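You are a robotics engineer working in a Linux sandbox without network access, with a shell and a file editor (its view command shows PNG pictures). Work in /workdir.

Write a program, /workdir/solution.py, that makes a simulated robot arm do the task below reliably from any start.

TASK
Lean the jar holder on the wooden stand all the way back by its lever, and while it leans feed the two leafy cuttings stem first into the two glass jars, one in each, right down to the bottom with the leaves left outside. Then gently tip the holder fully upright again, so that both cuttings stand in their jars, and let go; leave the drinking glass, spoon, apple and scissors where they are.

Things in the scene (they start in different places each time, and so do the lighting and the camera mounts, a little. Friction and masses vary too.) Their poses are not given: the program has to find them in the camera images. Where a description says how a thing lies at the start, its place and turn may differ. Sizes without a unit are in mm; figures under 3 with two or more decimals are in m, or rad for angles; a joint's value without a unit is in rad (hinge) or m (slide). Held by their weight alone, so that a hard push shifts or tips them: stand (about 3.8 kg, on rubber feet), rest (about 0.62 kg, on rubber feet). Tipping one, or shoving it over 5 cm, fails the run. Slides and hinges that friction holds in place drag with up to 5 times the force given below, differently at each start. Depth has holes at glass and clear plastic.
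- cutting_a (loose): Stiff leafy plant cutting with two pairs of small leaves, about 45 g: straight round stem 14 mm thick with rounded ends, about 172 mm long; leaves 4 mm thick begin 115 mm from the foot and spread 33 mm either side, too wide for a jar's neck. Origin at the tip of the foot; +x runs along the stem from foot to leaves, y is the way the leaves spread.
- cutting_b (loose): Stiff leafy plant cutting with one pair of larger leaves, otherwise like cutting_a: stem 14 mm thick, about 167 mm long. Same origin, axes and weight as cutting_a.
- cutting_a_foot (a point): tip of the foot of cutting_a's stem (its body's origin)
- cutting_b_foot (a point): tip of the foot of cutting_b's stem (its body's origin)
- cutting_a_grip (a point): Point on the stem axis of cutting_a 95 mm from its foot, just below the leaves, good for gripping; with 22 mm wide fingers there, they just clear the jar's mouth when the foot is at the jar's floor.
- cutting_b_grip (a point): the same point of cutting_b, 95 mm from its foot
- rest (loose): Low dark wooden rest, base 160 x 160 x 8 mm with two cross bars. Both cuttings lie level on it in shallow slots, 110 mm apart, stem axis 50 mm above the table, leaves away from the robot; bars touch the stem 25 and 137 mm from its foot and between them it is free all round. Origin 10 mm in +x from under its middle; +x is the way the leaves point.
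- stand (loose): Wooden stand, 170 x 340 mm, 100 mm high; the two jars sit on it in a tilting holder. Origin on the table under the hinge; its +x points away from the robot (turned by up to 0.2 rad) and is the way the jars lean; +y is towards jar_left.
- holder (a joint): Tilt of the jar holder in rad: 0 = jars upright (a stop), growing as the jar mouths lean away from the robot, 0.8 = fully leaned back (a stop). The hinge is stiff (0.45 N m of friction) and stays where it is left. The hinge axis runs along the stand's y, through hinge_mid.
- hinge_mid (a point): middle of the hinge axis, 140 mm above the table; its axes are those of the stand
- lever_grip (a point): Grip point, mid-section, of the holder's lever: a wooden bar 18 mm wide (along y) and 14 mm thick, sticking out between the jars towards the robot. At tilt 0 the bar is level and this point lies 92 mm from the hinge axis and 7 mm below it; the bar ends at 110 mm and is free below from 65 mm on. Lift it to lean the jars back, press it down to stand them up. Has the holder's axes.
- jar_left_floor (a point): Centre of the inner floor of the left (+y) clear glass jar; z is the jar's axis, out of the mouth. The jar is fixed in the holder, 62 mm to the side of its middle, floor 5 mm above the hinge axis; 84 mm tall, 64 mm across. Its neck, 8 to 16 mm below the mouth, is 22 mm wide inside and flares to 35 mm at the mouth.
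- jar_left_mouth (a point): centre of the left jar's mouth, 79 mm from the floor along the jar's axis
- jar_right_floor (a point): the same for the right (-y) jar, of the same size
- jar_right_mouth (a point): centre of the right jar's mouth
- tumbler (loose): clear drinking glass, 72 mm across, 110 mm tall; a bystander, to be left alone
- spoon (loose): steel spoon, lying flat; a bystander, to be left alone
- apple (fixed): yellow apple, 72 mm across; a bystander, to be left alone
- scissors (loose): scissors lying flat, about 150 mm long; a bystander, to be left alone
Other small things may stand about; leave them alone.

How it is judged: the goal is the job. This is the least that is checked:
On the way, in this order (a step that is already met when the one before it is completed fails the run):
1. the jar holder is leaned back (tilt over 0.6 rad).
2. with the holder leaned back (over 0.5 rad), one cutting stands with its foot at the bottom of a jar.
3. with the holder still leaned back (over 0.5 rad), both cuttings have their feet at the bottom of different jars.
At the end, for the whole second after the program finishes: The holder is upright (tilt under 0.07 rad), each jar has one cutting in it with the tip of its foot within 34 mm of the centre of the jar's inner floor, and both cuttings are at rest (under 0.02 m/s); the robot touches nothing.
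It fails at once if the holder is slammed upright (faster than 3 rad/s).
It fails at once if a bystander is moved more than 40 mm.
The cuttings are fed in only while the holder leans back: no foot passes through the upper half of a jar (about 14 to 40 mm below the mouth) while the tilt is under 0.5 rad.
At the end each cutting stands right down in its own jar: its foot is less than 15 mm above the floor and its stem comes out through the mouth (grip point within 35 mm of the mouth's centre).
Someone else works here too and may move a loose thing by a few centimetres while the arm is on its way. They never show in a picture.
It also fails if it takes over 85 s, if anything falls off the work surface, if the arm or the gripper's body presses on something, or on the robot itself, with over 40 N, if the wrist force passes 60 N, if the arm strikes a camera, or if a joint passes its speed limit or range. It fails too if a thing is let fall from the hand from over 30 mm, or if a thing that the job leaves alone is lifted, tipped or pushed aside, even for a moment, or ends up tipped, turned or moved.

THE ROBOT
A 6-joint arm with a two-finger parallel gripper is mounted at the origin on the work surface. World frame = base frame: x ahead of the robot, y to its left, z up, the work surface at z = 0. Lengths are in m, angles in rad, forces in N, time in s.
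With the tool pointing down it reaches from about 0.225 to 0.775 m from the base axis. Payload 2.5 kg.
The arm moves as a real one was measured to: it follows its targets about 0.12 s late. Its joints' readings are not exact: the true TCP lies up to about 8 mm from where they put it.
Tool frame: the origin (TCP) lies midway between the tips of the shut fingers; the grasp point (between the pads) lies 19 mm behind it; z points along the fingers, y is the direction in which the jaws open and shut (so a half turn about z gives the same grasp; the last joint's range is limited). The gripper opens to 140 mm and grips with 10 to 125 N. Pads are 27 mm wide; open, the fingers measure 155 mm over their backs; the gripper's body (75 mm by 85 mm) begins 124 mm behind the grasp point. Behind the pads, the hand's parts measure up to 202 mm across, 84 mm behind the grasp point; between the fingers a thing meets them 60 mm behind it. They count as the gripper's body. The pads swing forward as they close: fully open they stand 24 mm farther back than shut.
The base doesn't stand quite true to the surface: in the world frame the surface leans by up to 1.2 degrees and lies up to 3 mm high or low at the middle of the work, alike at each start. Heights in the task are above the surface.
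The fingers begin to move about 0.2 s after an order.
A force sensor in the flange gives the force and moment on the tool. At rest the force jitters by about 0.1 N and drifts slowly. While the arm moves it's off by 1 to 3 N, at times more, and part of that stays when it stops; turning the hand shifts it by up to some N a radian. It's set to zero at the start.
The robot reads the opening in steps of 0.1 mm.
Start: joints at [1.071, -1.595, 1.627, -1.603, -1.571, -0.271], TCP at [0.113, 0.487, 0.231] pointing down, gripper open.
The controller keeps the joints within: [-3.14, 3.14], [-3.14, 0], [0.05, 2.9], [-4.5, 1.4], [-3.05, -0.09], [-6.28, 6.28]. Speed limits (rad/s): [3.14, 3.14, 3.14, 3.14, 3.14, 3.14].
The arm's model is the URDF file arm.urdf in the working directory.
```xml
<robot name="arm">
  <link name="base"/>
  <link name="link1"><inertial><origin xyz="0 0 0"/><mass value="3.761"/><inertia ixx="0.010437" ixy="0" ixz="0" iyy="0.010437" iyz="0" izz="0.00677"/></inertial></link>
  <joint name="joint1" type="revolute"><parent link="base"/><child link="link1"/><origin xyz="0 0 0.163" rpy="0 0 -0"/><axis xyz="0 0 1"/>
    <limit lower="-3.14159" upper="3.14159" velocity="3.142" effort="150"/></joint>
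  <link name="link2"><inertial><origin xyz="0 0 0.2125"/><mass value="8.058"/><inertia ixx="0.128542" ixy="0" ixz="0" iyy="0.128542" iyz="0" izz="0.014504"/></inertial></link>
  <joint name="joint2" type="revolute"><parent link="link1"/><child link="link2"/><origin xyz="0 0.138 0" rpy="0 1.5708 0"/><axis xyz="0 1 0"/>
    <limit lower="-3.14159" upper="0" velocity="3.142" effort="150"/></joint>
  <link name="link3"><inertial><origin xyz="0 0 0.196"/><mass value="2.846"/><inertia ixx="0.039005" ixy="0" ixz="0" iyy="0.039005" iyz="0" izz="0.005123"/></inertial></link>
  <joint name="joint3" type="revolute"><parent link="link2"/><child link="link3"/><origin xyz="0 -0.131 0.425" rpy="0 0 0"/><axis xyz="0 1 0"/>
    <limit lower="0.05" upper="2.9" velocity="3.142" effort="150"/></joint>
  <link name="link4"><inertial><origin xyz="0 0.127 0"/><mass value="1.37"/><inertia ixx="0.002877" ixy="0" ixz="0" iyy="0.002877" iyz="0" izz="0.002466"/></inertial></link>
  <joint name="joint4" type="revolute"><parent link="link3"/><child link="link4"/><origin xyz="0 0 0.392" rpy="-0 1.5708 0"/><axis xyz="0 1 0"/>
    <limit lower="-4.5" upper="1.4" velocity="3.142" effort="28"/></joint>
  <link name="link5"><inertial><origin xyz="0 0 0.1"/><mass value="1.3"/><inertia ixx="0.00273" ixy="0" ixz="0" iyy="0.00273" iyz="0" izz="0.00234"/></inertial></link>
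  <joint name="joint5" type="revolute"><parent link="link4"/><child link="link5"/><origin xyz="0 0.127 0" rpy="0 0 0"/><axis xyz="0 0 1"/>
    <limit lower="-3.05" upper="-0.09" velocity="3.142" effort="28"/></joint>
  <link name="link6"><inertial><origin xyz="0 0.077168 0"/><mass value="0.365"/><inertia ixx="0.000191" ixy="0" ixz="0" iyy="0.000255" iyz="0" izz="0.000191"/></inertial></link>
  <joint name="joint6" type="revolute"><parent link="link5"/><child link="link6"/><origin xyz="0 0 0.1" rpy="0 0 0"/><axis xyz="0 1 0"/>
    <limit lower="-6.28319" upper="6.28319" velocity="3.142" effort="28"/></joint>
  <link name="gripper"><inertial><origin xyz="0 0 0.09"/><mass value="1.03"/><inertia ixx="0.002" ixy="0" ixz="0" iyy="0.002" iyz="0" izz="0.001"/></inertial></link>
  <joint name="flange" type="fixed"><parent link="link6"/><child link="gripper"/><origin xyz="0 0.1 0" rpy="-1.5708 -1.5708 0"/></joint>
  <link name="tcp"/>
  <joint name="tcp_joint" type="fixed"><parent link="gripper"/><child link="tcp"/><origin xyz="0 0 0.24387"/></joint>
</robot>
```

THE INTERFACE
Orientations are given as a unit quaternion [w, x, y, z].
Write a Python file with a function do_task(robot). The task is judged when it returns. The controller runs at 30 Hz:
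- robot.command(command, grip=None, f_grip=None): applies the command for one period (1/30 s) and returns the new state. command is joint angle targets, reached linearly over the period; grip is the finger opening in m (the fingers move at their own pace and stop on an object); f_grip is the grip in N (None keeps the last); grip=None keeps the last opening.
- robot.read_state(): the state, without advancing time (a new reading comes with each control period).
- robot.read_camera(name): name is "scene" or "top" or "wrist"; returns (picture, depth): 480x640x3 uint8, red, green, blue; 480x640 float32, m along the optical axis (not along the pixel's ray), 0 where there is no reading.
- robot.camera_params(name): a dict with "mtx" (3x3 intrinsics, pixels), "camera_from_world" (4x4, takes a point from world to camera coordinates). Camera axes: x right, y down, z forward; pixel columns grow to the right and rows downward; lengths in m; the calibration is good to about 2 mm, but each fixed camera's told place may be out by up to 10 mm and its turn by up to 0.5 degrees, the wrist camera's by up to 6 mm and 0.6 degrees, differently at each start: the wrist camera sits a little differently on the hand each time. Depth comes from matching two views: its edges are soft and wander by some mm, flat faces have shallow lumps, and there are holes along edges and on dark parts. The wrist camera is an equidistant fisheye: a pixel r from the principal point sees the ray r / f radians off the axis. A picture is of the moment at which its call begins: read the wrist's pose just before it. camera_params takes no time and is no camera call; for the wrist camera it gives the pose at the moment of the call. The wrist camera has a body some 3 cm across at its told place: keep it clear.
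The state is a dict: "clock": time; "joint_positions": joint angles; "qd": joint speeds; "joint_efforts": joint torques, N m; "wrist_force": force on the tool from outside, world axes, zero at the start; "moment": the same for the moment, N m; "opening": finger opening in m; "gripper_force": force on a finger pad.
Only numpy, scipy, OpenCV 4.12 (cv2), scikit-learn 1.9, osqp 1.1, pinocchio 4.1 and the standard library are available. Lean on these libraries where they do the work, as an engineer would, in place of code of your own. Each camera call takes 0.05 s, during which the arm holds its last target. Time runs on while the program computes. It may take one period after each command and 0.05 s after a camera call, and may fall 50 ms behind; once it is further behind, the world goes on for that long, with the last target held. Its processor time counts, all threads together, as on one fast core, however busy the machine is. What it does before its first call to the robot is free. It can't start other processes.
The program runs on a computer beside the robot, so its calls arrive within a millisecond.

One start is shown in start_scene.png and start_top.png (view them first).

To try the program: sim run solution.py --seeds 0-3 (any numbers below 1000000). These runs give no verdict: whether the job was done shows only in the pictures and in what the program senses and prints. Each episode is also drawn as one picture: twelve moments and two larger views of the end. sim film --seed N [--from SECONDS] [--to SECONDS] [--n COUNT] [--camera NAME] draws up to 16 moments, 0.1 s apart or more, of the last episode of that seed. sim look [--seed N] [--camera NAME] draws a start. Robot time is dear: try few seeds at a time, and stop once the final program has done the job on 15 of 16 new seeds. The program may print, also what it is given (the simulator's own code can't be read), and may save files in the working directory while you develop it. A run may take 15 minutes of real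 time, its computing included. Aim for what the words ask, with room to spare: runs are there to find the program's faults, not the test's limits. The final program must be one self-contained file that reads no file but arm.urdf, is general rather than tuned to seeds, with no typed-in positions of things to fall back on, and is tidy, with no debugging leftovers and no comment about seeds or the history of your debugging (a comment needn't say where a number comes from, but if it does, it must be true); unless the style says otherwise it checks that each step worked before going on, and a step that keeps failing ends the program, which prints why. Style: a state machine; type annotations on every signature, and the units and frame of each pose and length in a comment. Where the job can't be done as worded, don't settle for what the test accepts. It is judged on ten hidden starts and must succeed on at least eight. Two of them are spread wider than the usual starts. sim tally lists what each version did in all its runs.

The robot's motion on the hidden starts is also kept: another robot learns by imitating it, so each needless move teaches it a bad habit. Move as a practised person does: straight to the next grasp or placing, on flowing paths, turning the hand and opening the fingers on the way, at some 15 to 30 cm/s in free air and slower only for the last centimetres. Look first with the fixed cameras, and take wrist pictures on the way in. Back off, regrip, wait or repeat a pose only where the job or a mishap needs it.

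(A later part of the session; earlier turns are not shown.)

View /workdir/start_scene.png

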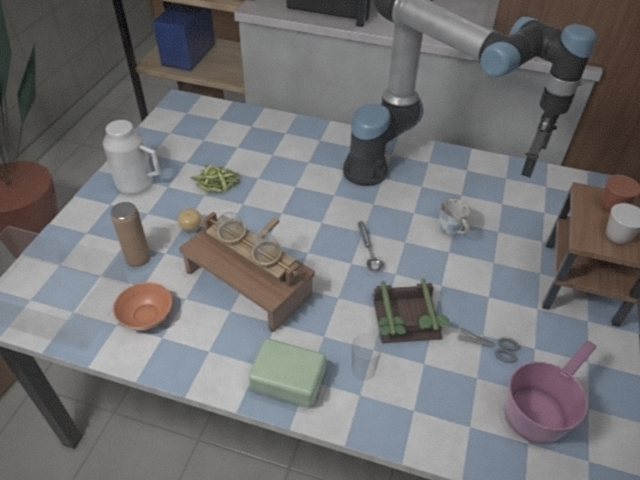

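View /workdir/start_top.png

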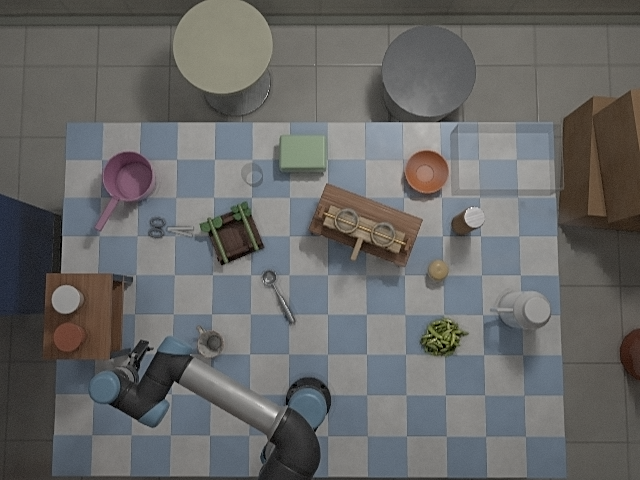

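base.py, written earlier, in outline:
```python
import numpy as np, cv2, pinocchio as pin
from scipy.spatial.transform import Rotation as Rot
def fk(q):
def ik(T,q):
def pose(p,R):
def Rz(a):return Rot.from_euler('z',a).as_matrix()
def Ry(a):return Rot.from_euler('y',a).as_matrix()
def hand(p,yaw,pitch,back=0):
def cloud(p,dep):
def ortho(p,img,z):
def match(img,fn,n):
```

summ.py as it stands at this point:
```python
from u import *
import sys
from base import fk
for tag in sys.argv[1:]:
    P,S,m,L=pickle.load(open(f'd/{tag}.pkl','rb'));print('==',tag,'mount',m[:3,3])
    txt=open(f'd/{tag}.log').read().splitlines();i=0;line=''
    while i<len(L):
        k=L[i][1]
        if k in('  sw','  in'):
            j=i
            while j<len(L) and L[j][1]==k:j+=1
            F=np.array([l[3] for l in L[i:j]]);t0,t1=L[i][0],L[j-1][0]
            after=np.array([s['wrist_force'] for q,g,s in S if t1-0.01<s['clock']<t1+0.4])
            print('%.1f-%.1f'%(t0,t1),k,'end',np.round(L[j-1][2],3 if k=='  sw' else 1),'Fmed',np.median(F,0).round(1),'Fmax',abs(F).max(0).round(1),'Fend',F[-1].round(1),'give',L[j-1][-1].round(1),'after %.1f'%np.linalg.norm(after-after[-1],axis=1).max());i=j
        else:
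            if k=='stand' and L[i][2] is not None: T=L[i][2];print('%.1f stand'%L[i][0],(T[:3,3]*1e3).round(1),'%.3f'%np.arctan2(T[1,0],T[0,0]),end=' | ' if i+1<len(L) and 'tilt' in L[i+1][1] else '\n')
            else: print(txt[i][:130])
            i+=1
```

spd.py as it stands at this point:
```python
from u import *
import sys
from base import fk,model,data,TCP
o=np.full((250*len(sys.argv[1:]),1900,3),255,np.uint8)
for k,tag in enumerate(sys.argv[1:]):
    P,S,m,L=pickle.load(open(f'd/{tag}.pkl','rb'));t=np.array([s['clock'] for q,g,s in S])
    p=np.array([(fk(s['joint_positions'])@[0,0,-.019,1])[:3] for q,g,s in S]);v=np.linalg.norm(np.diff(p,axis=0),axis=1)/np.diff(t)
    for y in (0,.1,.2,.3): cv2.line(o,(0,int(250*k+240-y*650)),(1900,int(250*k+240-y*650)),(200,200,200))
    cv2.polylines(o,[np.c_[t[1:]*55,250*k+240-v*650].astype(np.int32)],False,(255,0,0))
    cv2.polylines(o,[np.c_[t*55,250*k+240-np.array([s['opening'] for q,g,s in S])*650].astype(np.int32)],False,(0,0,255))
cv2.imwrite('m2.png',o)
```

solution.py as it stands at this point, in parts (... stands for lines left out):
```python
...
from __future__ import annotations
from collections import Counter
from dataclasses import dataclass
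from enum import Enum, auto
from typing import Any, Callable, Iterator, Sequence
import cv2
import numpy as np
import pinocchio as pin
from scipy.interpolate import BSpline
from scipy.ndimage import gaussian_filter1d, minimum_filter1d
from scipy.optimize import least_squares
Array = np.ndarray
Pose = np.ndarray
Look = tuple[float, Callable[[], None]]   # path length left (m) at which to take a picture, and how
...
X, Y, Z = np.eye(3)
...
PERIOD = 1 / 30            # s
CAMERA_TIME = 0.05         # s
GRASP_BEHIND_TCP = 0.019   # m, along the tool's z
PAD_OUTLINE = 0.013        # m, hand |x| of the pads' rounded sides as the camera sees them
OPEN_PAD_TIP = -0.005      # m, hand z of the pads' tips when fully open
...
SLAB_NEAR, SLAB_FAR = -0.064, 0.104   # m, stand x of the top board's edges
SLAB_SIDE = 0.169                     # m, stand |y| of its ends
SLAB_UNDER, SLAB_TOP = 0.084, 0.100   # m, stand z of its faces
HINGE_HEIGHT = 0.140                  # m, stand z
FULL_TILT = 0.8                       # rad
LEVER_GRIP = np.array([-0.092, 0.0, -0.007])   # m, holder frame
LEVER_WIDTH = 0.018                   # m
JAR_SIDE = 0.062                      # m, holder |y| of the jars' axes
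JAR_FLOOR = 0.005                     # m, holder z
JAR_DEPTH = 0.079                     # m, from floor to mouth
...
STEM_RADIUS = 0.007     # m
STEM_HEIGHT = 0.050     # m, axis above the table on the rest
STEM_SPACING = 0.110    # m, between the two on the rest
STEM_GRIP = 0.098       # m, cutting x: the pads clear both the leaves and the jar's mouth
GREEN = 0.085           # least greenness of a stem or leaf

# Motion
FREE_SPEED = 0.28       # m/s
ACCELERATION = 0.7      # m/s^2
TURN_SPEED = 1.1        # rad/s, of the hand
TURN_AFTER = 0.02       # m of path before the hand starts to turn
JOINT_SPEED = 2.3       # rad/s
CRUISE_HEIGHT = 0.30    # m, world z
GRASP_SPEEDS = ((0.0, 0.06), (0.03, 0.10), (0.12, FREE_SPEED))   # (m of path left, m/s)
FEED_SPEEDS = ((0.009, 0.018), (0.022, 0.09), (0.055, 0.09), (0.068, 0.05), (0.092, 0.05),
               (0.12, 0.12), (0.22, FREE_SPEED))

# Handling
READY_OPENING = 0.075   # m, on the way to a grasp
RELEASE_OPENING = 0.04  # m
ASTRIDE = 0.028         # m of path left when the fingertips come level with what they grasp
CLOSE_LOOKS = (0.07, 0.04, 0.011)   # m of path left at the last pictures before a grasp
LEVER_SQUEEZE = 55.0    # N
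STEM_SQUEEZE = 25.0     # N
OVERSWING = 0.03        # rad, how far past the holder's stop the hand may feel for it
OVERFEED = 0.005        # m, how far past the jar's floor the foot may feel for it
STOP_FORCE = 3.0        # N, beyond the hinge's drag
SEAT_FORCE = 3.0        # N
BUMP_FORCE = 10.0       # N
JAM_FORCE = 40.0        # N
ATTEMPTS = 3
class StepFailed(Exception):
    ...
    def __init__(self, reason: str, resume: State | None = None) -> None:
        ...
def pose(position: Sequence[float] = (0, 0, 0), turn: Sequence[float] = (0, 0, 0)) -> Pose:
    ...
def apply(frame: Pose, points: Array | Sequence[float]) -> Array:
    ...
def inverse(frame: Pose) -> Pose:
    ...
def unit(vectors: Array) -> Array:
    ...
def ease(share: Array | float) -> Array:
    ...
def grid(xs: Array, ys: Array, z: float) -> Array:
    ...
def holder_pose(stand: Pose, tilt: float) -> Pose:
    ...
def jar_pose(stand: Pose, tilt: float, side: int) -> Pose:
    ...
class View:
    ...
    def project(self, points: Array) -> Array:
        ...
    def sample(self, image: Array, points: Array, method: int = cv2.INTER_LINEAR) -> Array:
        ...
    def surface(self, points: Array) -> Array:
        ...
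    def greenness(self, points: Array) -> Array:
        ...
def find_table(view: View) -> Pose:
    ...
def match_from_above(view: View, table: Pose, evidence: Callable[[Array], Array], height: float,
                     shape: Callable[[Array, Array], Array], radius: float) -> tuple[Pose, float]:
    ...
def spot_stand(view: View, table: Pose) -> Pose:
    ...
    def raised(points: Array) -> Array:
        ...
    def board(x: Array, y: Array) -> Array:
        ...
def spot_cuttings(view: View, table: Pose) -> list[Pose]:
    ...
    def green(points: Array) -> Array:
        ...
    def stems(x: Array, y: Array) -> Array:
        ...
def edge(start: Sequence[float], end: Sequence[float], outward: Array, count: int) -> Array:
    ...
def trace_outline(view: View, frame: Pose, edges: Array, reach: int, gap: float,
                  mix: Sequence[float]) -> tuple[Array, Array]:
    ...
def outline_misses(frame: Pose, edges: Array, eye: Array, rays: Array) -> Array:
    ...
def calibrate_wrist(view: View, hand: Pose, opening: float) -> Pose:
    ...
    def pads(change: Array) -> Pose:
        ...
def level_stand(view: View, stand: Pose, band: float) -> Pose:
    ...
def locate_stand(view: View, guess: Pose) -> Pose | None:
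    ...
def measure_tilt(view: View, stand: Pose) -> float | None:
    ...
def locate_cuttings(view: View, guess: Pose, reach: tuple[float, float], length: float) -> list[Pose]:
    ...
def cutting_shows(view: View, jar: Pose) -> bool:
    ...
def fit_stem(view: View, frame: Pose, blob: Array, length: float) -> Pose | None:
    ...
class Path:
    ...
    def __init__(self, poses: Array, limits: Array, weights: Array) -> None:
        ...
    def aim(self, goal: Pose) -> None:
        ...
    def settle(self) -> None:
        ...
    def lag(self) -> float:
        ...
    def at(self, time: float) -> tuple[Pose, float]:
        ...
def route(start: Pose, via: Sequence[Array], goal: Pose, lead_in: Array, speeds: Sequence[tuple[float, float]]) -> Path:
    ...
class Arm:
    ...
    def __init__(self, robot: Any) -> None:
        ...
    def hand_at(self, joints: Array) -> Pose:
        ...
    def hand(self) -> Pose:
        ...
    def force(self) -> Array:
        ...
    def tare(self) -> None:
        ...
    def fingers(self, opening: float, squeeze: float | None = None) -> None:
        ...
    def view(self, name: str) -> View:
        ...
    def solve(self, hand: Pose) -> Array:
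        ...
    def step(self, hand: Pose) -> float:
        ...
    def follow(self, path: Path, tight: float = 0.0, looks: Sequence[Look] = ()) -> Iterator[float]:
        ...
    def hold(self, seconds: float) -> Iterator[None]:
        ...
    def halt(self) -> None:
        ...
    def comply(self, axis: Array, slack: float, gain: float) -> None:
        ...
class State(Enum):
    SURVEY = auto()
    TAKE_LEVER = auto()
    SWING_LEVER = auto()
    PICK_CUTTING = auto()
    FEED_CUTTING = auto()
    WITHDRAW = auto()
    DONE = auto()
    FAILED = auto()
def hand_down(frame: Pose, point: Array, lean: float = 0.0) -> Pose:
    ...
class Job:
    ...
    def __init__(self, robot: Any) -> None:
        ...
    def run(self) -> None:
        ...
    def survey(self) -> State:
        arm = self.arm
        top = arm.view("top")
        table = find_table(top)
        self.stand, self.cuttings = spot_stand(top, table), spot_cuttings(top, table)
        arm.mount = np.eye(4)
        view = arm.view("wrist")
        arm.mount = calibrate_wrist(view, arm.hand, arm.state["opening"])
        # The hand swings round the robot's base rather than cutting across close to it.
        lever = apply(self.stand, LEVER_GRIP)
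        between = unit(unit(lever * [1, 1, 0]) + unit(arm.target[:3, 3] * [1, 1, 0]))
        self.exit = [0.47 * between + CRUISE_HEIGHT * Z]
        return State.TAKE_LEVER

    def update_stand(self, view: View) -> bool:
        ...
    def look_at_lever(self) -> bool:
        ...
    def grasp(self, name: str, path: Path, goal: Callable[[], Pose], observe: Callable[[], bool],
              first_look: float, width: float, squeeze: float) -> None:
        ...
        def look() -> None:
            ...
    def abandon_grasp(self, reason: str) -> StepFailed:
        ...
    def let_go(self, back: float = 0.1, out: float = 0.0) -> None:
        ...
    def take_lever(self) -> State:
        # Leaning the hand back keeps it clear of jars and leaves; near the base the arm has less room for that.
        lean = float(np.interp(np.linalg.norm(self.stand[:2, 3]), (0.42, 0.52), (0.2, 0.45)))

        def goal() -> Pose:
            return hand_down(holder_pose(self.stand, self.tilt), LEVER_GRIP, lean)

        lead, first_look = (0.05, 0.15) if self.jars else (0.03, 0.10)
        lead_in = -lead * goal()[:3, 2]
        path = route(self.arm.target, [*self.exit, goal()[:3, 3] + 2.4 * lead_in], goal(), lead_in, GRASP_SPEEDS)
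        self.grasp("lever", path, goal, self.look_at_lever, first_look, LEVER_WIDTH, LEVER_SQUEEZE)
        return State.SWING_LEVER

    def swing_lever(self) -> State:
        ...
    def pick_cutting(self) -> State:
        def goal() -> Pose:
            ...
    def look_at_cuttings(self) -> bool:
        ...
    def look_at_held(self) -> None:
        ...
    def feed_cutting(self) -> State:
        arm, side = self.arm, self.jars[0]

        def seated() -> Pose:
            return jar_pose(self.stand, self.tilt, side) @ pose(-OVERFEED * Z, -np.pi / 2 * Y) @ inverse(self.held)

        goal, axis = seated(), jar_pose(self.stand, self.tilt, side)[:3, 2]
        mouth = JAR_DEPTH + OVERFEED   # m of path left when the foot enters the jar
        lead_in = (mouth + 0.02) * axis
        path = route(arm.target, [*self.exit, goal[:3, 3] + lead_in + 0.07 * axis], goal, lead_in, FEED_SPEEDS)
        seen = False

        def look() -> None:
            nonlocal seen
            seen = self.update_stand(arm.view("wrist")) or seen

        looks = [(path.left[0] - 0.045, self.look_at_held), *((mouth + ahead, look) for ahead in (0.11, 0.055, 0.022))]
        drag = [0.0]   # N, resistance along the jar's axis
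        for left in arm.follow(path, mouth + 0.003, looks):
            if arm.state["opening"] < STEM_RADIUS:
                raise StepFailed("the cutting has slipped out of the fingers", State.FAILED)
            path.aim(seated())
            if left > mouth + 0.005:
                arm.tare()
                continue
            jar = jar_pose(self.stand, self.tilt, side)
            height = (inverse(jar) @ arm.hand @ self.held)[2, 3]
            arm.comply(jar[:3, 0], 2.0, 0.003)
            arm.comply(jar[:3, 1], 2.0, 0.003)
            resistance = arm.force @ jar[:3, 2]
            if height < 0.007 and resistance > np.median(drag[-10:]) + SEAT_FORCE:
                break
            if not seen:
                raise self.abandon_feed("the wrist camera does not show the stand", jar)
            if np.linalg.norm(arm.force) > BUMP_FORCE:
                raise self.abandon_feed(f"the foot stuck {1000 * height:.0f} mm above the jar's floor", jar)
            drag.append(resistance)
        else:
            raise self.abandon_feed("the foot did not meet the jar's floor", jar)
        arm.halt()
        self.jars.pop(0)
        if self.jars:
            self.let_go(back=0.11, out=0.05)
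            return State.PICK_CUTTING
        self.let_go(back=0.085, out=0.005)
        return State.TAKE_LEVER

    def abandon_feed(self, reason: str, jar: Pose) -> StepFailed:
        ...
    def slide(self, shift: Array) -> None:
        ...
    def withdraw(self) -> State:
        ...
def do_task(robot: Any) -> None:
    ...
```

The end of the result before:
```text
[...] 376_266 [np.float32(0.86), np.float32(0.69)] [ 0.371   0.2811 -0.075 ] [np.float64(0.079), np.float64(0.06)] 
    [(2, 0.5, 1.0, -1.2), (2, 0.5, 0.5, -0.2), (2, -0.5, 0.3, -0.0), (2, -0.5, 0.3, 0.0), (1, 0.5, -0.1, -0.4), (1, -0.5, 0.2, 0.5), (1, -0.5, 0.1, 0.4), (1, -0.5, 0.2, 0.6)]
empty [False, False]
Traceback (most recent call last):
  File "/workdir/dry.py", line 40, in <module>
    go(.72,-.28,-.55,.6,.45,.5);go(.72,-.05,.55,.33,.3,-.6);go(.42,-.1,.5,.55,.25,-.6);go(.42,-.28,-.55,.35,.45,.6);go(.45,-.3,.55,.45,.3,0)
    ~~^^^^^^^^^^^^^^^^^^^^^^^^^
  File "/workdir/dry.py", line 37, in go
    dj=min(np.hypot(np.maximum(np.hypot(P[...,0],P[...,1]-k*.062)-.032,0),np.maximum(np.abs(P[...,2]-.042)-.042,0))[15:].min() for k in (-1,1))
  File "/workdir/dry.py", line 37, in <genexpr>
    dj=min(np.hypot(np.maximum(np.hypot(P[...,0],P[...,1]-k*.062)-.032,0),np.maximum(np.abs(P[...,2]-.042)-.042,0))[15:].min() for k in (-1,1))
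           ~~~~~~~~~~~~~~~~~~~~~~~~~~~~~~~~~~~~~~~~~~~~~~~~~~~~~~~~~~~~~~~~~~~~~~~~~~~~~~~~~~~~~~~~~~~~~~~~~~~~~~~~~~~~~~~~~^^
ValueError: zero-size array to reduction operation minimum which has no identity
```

```bash
cd /workdir; python3 - <<'E'
exec(open('ed.py').read())
between("        # Leaning the hand back","        def goal","""        # The hand leans away from the jars and leaves: less near the base, more at the end of the arm's reach.
        lean = float(np.interp(np.linalg.norm(self.stand[:2, 3]), *zip(*LEVER_LEANS)))

""")
rep("LEVER_SQUEEZE =","LEVER_LEANS = ((0.42, 0.2), (0.52, 0.45), (0.60, 0.45), (0.74, 0.8))   # (m from base to stand, rad)\nLEVER_SQUEEZE =")
save()
E
python3 mk.py; python3 dry.py
```

```text
Both cuttings stand in the upright jars.
('take_lever', 2) 4.0s len 0.93 vmax 0.49 qd 1.32 jar 0.040 lever 0.011 zmax 0.27 [-0.542 -1.331  2.157 -3.197 -1.577 -3.136] q3 1.63 2.28
('pick_cutting', 2) 3.6s len 0.81 vmax 0.49 qd 0.61 jar 0.089 lever 0.022 zmax 0.27 [ 0.391 -0.88   1.18  -1.871 -1.571 -3.25 ] q3 0.94 1.18
('feed_cutting', 2) 5.5s len 1.05 vmax 0.49 qd 0.78 jar 0.027 lever 0.071 zmax 0.30 [-0.647 -1.146  1.608 -2.801 -1.503 -3.211] q3 1.07 1.61
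('pick_cutting', 1) 4.4s len 1.03 vmax 0.49 qd 0.74 jar 0.016 lever 0.047 zmax 0.29 [ 0.537 -0.842  1.113 -1.842 -1.571 -3.104] q3 0.98 1.75
('feed_cutting', 1) 5.6s len 1.07 vmax 0.49 qd 0.78 jar 0.023 lever 0.130 zmax 0.30 [-0.444 -1.087  1.517 -2.769 -1.645 -3.065] q3 1.0 1.52
('take_lever', 0) 1.7s len 0.23 vmax 0.29 qd 2.30 jar 0.019 lever 0.011 zmax 0.27 [-0.545 -1.081  1.112 -1.602 -1.571 -3.136] q3 1.0 1.55
Both cuttings stand in the upright jars.
('take_lever', 2) 3.9s len 0.86 vmax 0.49 qd 2.02 jar 0.041 lever 0.011 zmax 0.27 [-0.714 -1.394  2.049 -2.503 -0.859 -4.302] q3 1.63 2.3
('pick_cutting', 2) 3.1s len 0.66 vmax 0.49 qd 1.61 jar 0.080 lever 0.025 zmax 0.27 [ 0.329 -1.709  2.272 -2.133 -1.571 -2.213] q3 1.07 2.27
('feed_cutting', 2) 4.8s len 0.86 vmax 0.49 qd 1.17 jar 0.017 lever 0.101 zmax 0.30 [-0.493 -1.13   1.511 -2.408 -0.925 -4.03 ] q3 1.19 2.27
('pick_cutting', 1) 3.5s len 0.77 vmax 0.49 qd 1.23 jar 0.020 lever 0.086 zmax 0.29 [ 0.468 -1.445  2.01  -2.136 -1.571 -2.074] q3 1.51 2.01
('feed_cutting', 1) 4.5s len 0.75 vmax 0.49 qd 1.13 jar 0.033 lever 0.133 zmax 0.30 [-0.377 -1.305  1.778 -2.571 -0.98  -3.904] q3 1.46 2.01
('take_lever', 0) 1.7s len 0.23 vmax 0.32 qd 1.96 jar 0.019 lever 0.011 zmax 0.27 [-0.315 -1.15   1.207 -1.598 -1.606 -4.006] q3 1.1 1.79
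Both cuttings stand in the upright jars.
('take_lever', 2) 3.7s len 0.78 vmax 0.48 qd 2.30 jar 0.003 lever 0.011 zmax 0.27 [-1.    -2.007  2.266 -1.847 -1.342 -4.64 ] q3 1.63 2.27
('pick_cutting', 2) 2.6s len 0.54 vmax 0.49 qd 1.78 jar 0.019 lever 0.042 zmax 0.26 [ 0.117 -1.307  1.837 -2.101 -1.571 -2.424] q3 1.33 1.84
('feed_cutting', 2) 3.8s len 0.55 vmax 0.49 qd 2.03 jar 0.036 lever 0.134 zmax 0.30 [-0.974 -1.808  2.173 -2.03  -0.805 -4.578] q3 1.75 2.17
('pick_cutting', 1) 3.0s len 0.62 vmax 0.49 qd 1.92 jar 0.032 lever 0.118 zmax 0.29 [ 0.248 -1.107  1.55  -2.014 -1.571 -2.294] q3 1.43 2.17
('feed_cutting', 1) 3.8s len 0.54 vmax 0.49 qd 2.30 jar 0.045 lever 0.145 zmax 0.30 [-0.926 -2.148  2.374 -1.936 -0.81  -4.512] q3 1.49 2.37
('take_lever', 0) 2.1s len 0.21 vmax 0.24 qd 1.57 jar 0.010 lever 0.011 zmax 0.27 [-0.358 -1.522  1.712 -1.364 -1.992 -3.914] q3 1.59 2.37
Both cuttings stand in the upright jars.
('take_lever', 2) 3.7s len 0.84 vmax 0.49 qd 2.13 jar 0.046 lever 0.011 zmax 0.27 [-1.111 -2.095  2.446 -2.277 -1.356 -3.664] q3 1.63 2.45
('pick_cutting', 2) 3.7s len 0.82 vmax 0.49 qd 0.94 jar 0.073 lever 0.023 zmax 0.27 [ 0.573 -1.299  1.828 -2.099 -1.571 -3.169] q3 1.37 1.83
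('feed_cutting', 2) 5.5s len 1.05 vmax 0.49 qd 0.97 jar 0.029 lever 0.080 zmax 0.30 [-1.156 -1.762  2.29  -2.772 -1.163 -3.603] q3 1.73 2.29
('pick_cutting', 1) 4.4s len 1.03 vmax 0.49 qd 1.09 jar 0.016 lever 0.051 zmax 0.29 [ 0.766 -1.229  1.731 -2.073 -1.571 -2.976] q3 1.62 2.31
('feed_cutting', 1) 5.5s len 1.06 vmax 0.49 qd 0.93 jar 0.025 lever 0.131 zmax 0.30 [-0.816 -1.758  2.304 -2.87  -1.387 -3.335] q3 1.64 2.3
('take_lever', 0) 2.0s len 0.22 vmax 0.26 qd 2.19 jar 0.013 lever 0.011 zmax 0.27 [-0.827 -1.43   1.546 -1.312 -1.674 -3.399] q3 1.42 2.31
Both cuttings stand in the upright jars.
('take_lever', 2) 4.3s len 0.98 vmax 0.49 qd 2.30 jar 0.000 lever 0.011 zmax 0.27 [-1.31  -1.546  1.935 -1.823 -1.141 -5.032] q3 1.63 2.13
('pick_cutting', 2) 3.4s len 0.74 vmax 0.49 qd 1.12 jar 0.027 lever 0.035 zmax 0.27 [ 0.228 -1.397  1.953 -2.126 -1.571 -2.914] q3 1.46 1.95
('feed_cutting', 2) 4.5s len 0.78 vmax 0.49 qd 1.03 jar 0.035 lever 0.132 zmax 0.30 [-1.129 -1.403  1.731 -1.795 -0.806 -4.862] q3 1.57 1.95
('pick_cutting', 1) 3.8s len 0.85 vmax 0.49 qd 1.23 jar 0.030 lever 0.115 zmax 0.29 [ 0.422 -1.267  1.784 -2.088 -1.571 -2.719] q3 1.66 1.97
('feed_cutting', 1) 4.5s len 0.77 vmax 0.49 qd 1.21 jar 0.036 lever 0.136 zmax 0.30 [-1.161 -1.703  2.029 -1.762 -0.809 -4.906] q3 1.68 2.03
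('take_lever', 0) 1.9s len 0.22 vmax 0.27 qd 1.90 jar 0.013 lever 0.011 zmax 0.27 [-0.761 -1.434  1.609 -1.653 -1.909 -4.437] q3 1.49 2.03
```

```bash
cd /workdir; python3 - <<'E'
exec(open('ed.py').read())
rep("CRUISE_HEIGHT = 0.30    # m, world z","CRUISE_RADIUS = 0.45    # m, from the base axis\nCRUISE_HEIGHT = 0.36    # m, world z that draws the first move well over the jars")
rep("0.47 * between","CRUISE_RADIUS * between")
rep("lead, first_look = (0.05, 0.15) if self.jars else (0.03, 0.10)","lead, first_look = (0.06, 0.15) if self.jars else (0.035, 0.10)")
rep("self.let_go(back=0.085, out=0.005)","self.let_go(back=0.085, out=0.015)")
rep("lead_in + 0.07 * axis","lead_in + 0.08 * axis")
save()
s=open('dry.py').read()
s=s[:s.index("        print(p,")]+"""        W.setdefault(p,[]).append((round(dj,3),round(dl,3),sx,sy,sa))
W={};rng=np.random.default_rng(1)
for k in range(40): go(*[round(rng.uniform(a,b),2) for a,b in ((.45,.68),(-.28,-.03),(-.55,.55),(.36,.58),(.22,.42),(-.5,.5))])
for p,w in W.items(): print(p,np.array(sorted(w)[:2]).tolist(),min(x[1] for x in w))
"""
open('dry2.py','w').write(s)
E
python3 mk.py; python3 dry2.py | uniq -c
```

```text
     40 Both cuttings stand in the upright jars.
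      1 ('take_lever', 2) [[0.041, 0.011, 0.67, -0.18, -0.23], [0.041, 0.011, 0.68, -0.22, -0.27]] 0.011
      1 ('pick_cutting', 2) [[0.024, 0.038, 0.48, -0.08, 0.2], [0.027, 0.034, 0.49, -0.26, 0.39]] 0.023
      1 ('feed_cutting', 2) [[0.019, 0.115, 0.58, -0.07, 0.25], [0.02, 0.113, 0.46, -0.24, -0.34]] 0.046
      1 ('pick_cutting', 1) [[0.017, 0.045, 0.68, -0.22, -0.27], [0.017, 0.054, 0.54, -0.15, -0.53]] 0.045
      1 ('feed_cutting', 1) [[0.027, 0.132, 0.68, -0.22, -0.27], [0.029, 0.133, 0.61, -0.15, -0.47]] 0.132
      1 ('take_lever', 0) [[0.013, 0.011, 0.47, -0.04, 0.04], [0.014, 0.011, 0.46, -0.15, -0.04]] 0.011
```

```bash
cd /workdir; touch STILL; sim run dev.py --seeds 10-15 | tee out.txt | grep -v drawn; rm STILL; T=$(awk '/tag/{print $2}' out.txt); python3 summ.py $T | grep -E "==|sw|  in|None|closed|cutting$"; python3 spd.py $(echo $T | cut -d' ' -f1-3); python3 - $T <<'E'
exec(open('t4.py').read().split('rng=')[0])
rows=[]
for tag in sys.argv[1:]:
    P,S,m,L=pickle.load(open(f'd/{tag}.pkl','rb'));ref=[l[2] for l in L if l[1]=='stand' and l[2] is not None][-1]
    v=V(*P[-4][2:],fish=False);u=v.project(apply(ref,[0,0,.22])).astype(int);c=lambda p:p[3][u[1]-45:u[1]+45,u[0]-60:u[0]+60,::-1]
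    rows.append(cv2.resize(np.hstack([c(P[-4]),c(P[-1]),np.clip(cv2.absdiff(c(P[-4]),c(P[-1])).astype(int)*3,0,255).astype(np.uint8)]),None,fx=2.7,fy=2.7,interpolation=cv2.INTER_CUBIC))
cv2.imwrite('m.png',np.vstack([np.hstack(rows[i:i+2]) for i in (0,2,4)]))
E
```

View /workdir/m.png

View /workdir/m2.png

```text
seed 10: stopped at 31.03 s: the program stopped with an error, or used up its computing time (31.03 s)
  peaks (forces smoothed over 0.04 s; joint_speed as a share of its limit): {'wrist_N': 22.04, 'joint_speed': 0.61}
  printed:
    Traceback (most recent call last):
      File "/workdir/dev.py", line 892, in do_task
        open(f'd/{tag}.log','w').write('\n'.join(L)+'\n');pickle.dump((PICS,STEPS,j.arm.mount,LOG),open(f'd/{tag}.pkl','wb'))
                                                          ~~~~~~~~~~~^^^^^^^^^^^^^^^^^^^^^^^^^^^^^^^^^^^^^^^^^^^^^^^^^^^^^^^^
    OSError: [Errno 27] File too large
    Both cuttings stand in the upright jars.
seed 11: stopped at 30.70 s: the program stopped with an error, or used up its computing time (30.7 s)
  peaks (forces smoothed over 0.04 s; joint_speed as a share of its limit): {'wrist_N': 13.58, 'joint_speed': 0.63}
  printed:
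    Traceback (most recent call last):
      File "/workdir/dev.py", line 892, in do_task
        open(f'd/{tag}.log','w').write('\n'.join(L)+'\n');pickle.dump((PICS,STEPS,j.arm.mount,LOG),open(f'd/{tag}.pkl','wb'))
                                                          ~~~~~~~~~~~^^^^^^^^^^^^^^^^^^^^^^^^^^^^^^^^^^^^^^^^^^^^^^^^^^^^^^^^
    OSError: [Errno 27] File too large
    Both cuttings stand in the upright jars.
seed 12: stopped at 28.53 s: the program stopped with an error, or used up its computing time (28.53 s)
  peaks (forces smoothed over 0.04 s; joint_speed as a share of its limit): {'wrist_N': 24.73, 'joint_speed': 0.66}
  printed:
    Traceback (most recent call last):
      File "/workdir/dev.py", line 892, in do_task
        open(f'd/{tag}.log','w').write('\n'.join(L)+'\n');pickle.dump((PICS,STEPS,j.arm.mount,LOG),open(f'd/{tag}.pkl','wb'))
                                                          ~~~~~~~~~~~^^^^^^^^^^^^^^^^^^^^^^^^^^^^^^^^^^^^^^^^^^^^^^^^^^^^^^^^
    OSError: [Errno 27] File too large
    Both cuttings stand in the upright jars.
seed 13: stopped at 29.60 s: the program stopped with an error, or used up its computing time (29.6 s)
  peaks (forces smoothed over 0.04 s; joint_speed as a share of its limit): {'wrist_N': 18.24, 'joint_speed': 0.67}; upsets: ['stand was moved 32 mm at 2.8 s']
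  printed:
    Traceback (most recent call last):
      File "/workdir/dev.py", line 892, in do_task
        open(f'd/{tag}.log','w').write('\n'.join(L)+'\n');pickle.dump((PICS,STEPS,j.arm.mount,LOG),open(f'd/{tag}.pkl','wb'))
                                                          ~~~~~~~~~~~^^^^^^^^^^^^^^^^^^^^^^^^^^^^^^^^^^^^^^^^^^^^^^^^^^^^^^^^
    OSError: [Errno 27] File too large
    Both cuttings stand in the upright jars.
seed 14: stopped at 31.30 s: the program stopped with an error, or used up its computing time (31.3 s)
  peaks (forces smoothed over 0.04 s; joint_speed as a share of its limit): {'wrist_N': 26.72, 'joint_speed': 0.72}
  printed:
    Traceback (most recent call last):
      File "/workdir/dev.py", line 892, in do_task
        open(f'd/{tag}.log','w').write('\n'.join(L)+'\n');pickle.dump((PICS,STEPS,j.arm.mount,LOG),open(f'd/{tag}.pkl','wb'))
                                                          ~~~~~~~~~~~^^^^^^^^^^^^^^^^^^^^^^^^^^^^^^^^^^^^^^^^^^^^^^^^^^^^^^^^
    OSError: [Errno 27] File too large
    Both cuttings stand in the upright jars.
seed 15: stopped at 30.47 s: the program stopped with an error, or used up its computing time (30.47 s)
  peaks (forces smoothed over 0.04 s; joint_speed as a share of its limit): {'wrist_N': 22.83, 'joint_speed': 0.67}
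  printed:
    Traceback (most recent call last):
      File "/workdir/dev.py", line 892, in do_task
        open(f'd/{tag}.log','w').write('\n'.join(L)+'\n');pickle.dump((PICS,STEPS,j.arm.mount,LOG),open(f'd/{tag}.pkl','wb'))
                                                          ~~~~~~~~~~~^^^^^^^^^^^^^^^^^^^^^^^^^^^^^^^^^^^^^^^^^^^^^^^^^^^^^^^^
    OSError: [Errno 27] File too large
    Both cuttings stand in the upright jars.
6 run
Traceback (most recent call last):
  File "/workdir/spd.py", line 11, in <module>
    cv2.imwrite('m2.png',o)
    ~~~~~~~~~~~^^^^^^^^^^^^
cv2.error: OpenCV(4.12.0) /io/opencv/modules/imgcodecs/src/loadsave.cpp:1146: error: (-215:Assertion failed) !_img.empty() in function 'imwrite'

Traceback (most recent call last):
  File "<stdin>", line 7, in <module>
ValueError: need at least one array to concatenate
```

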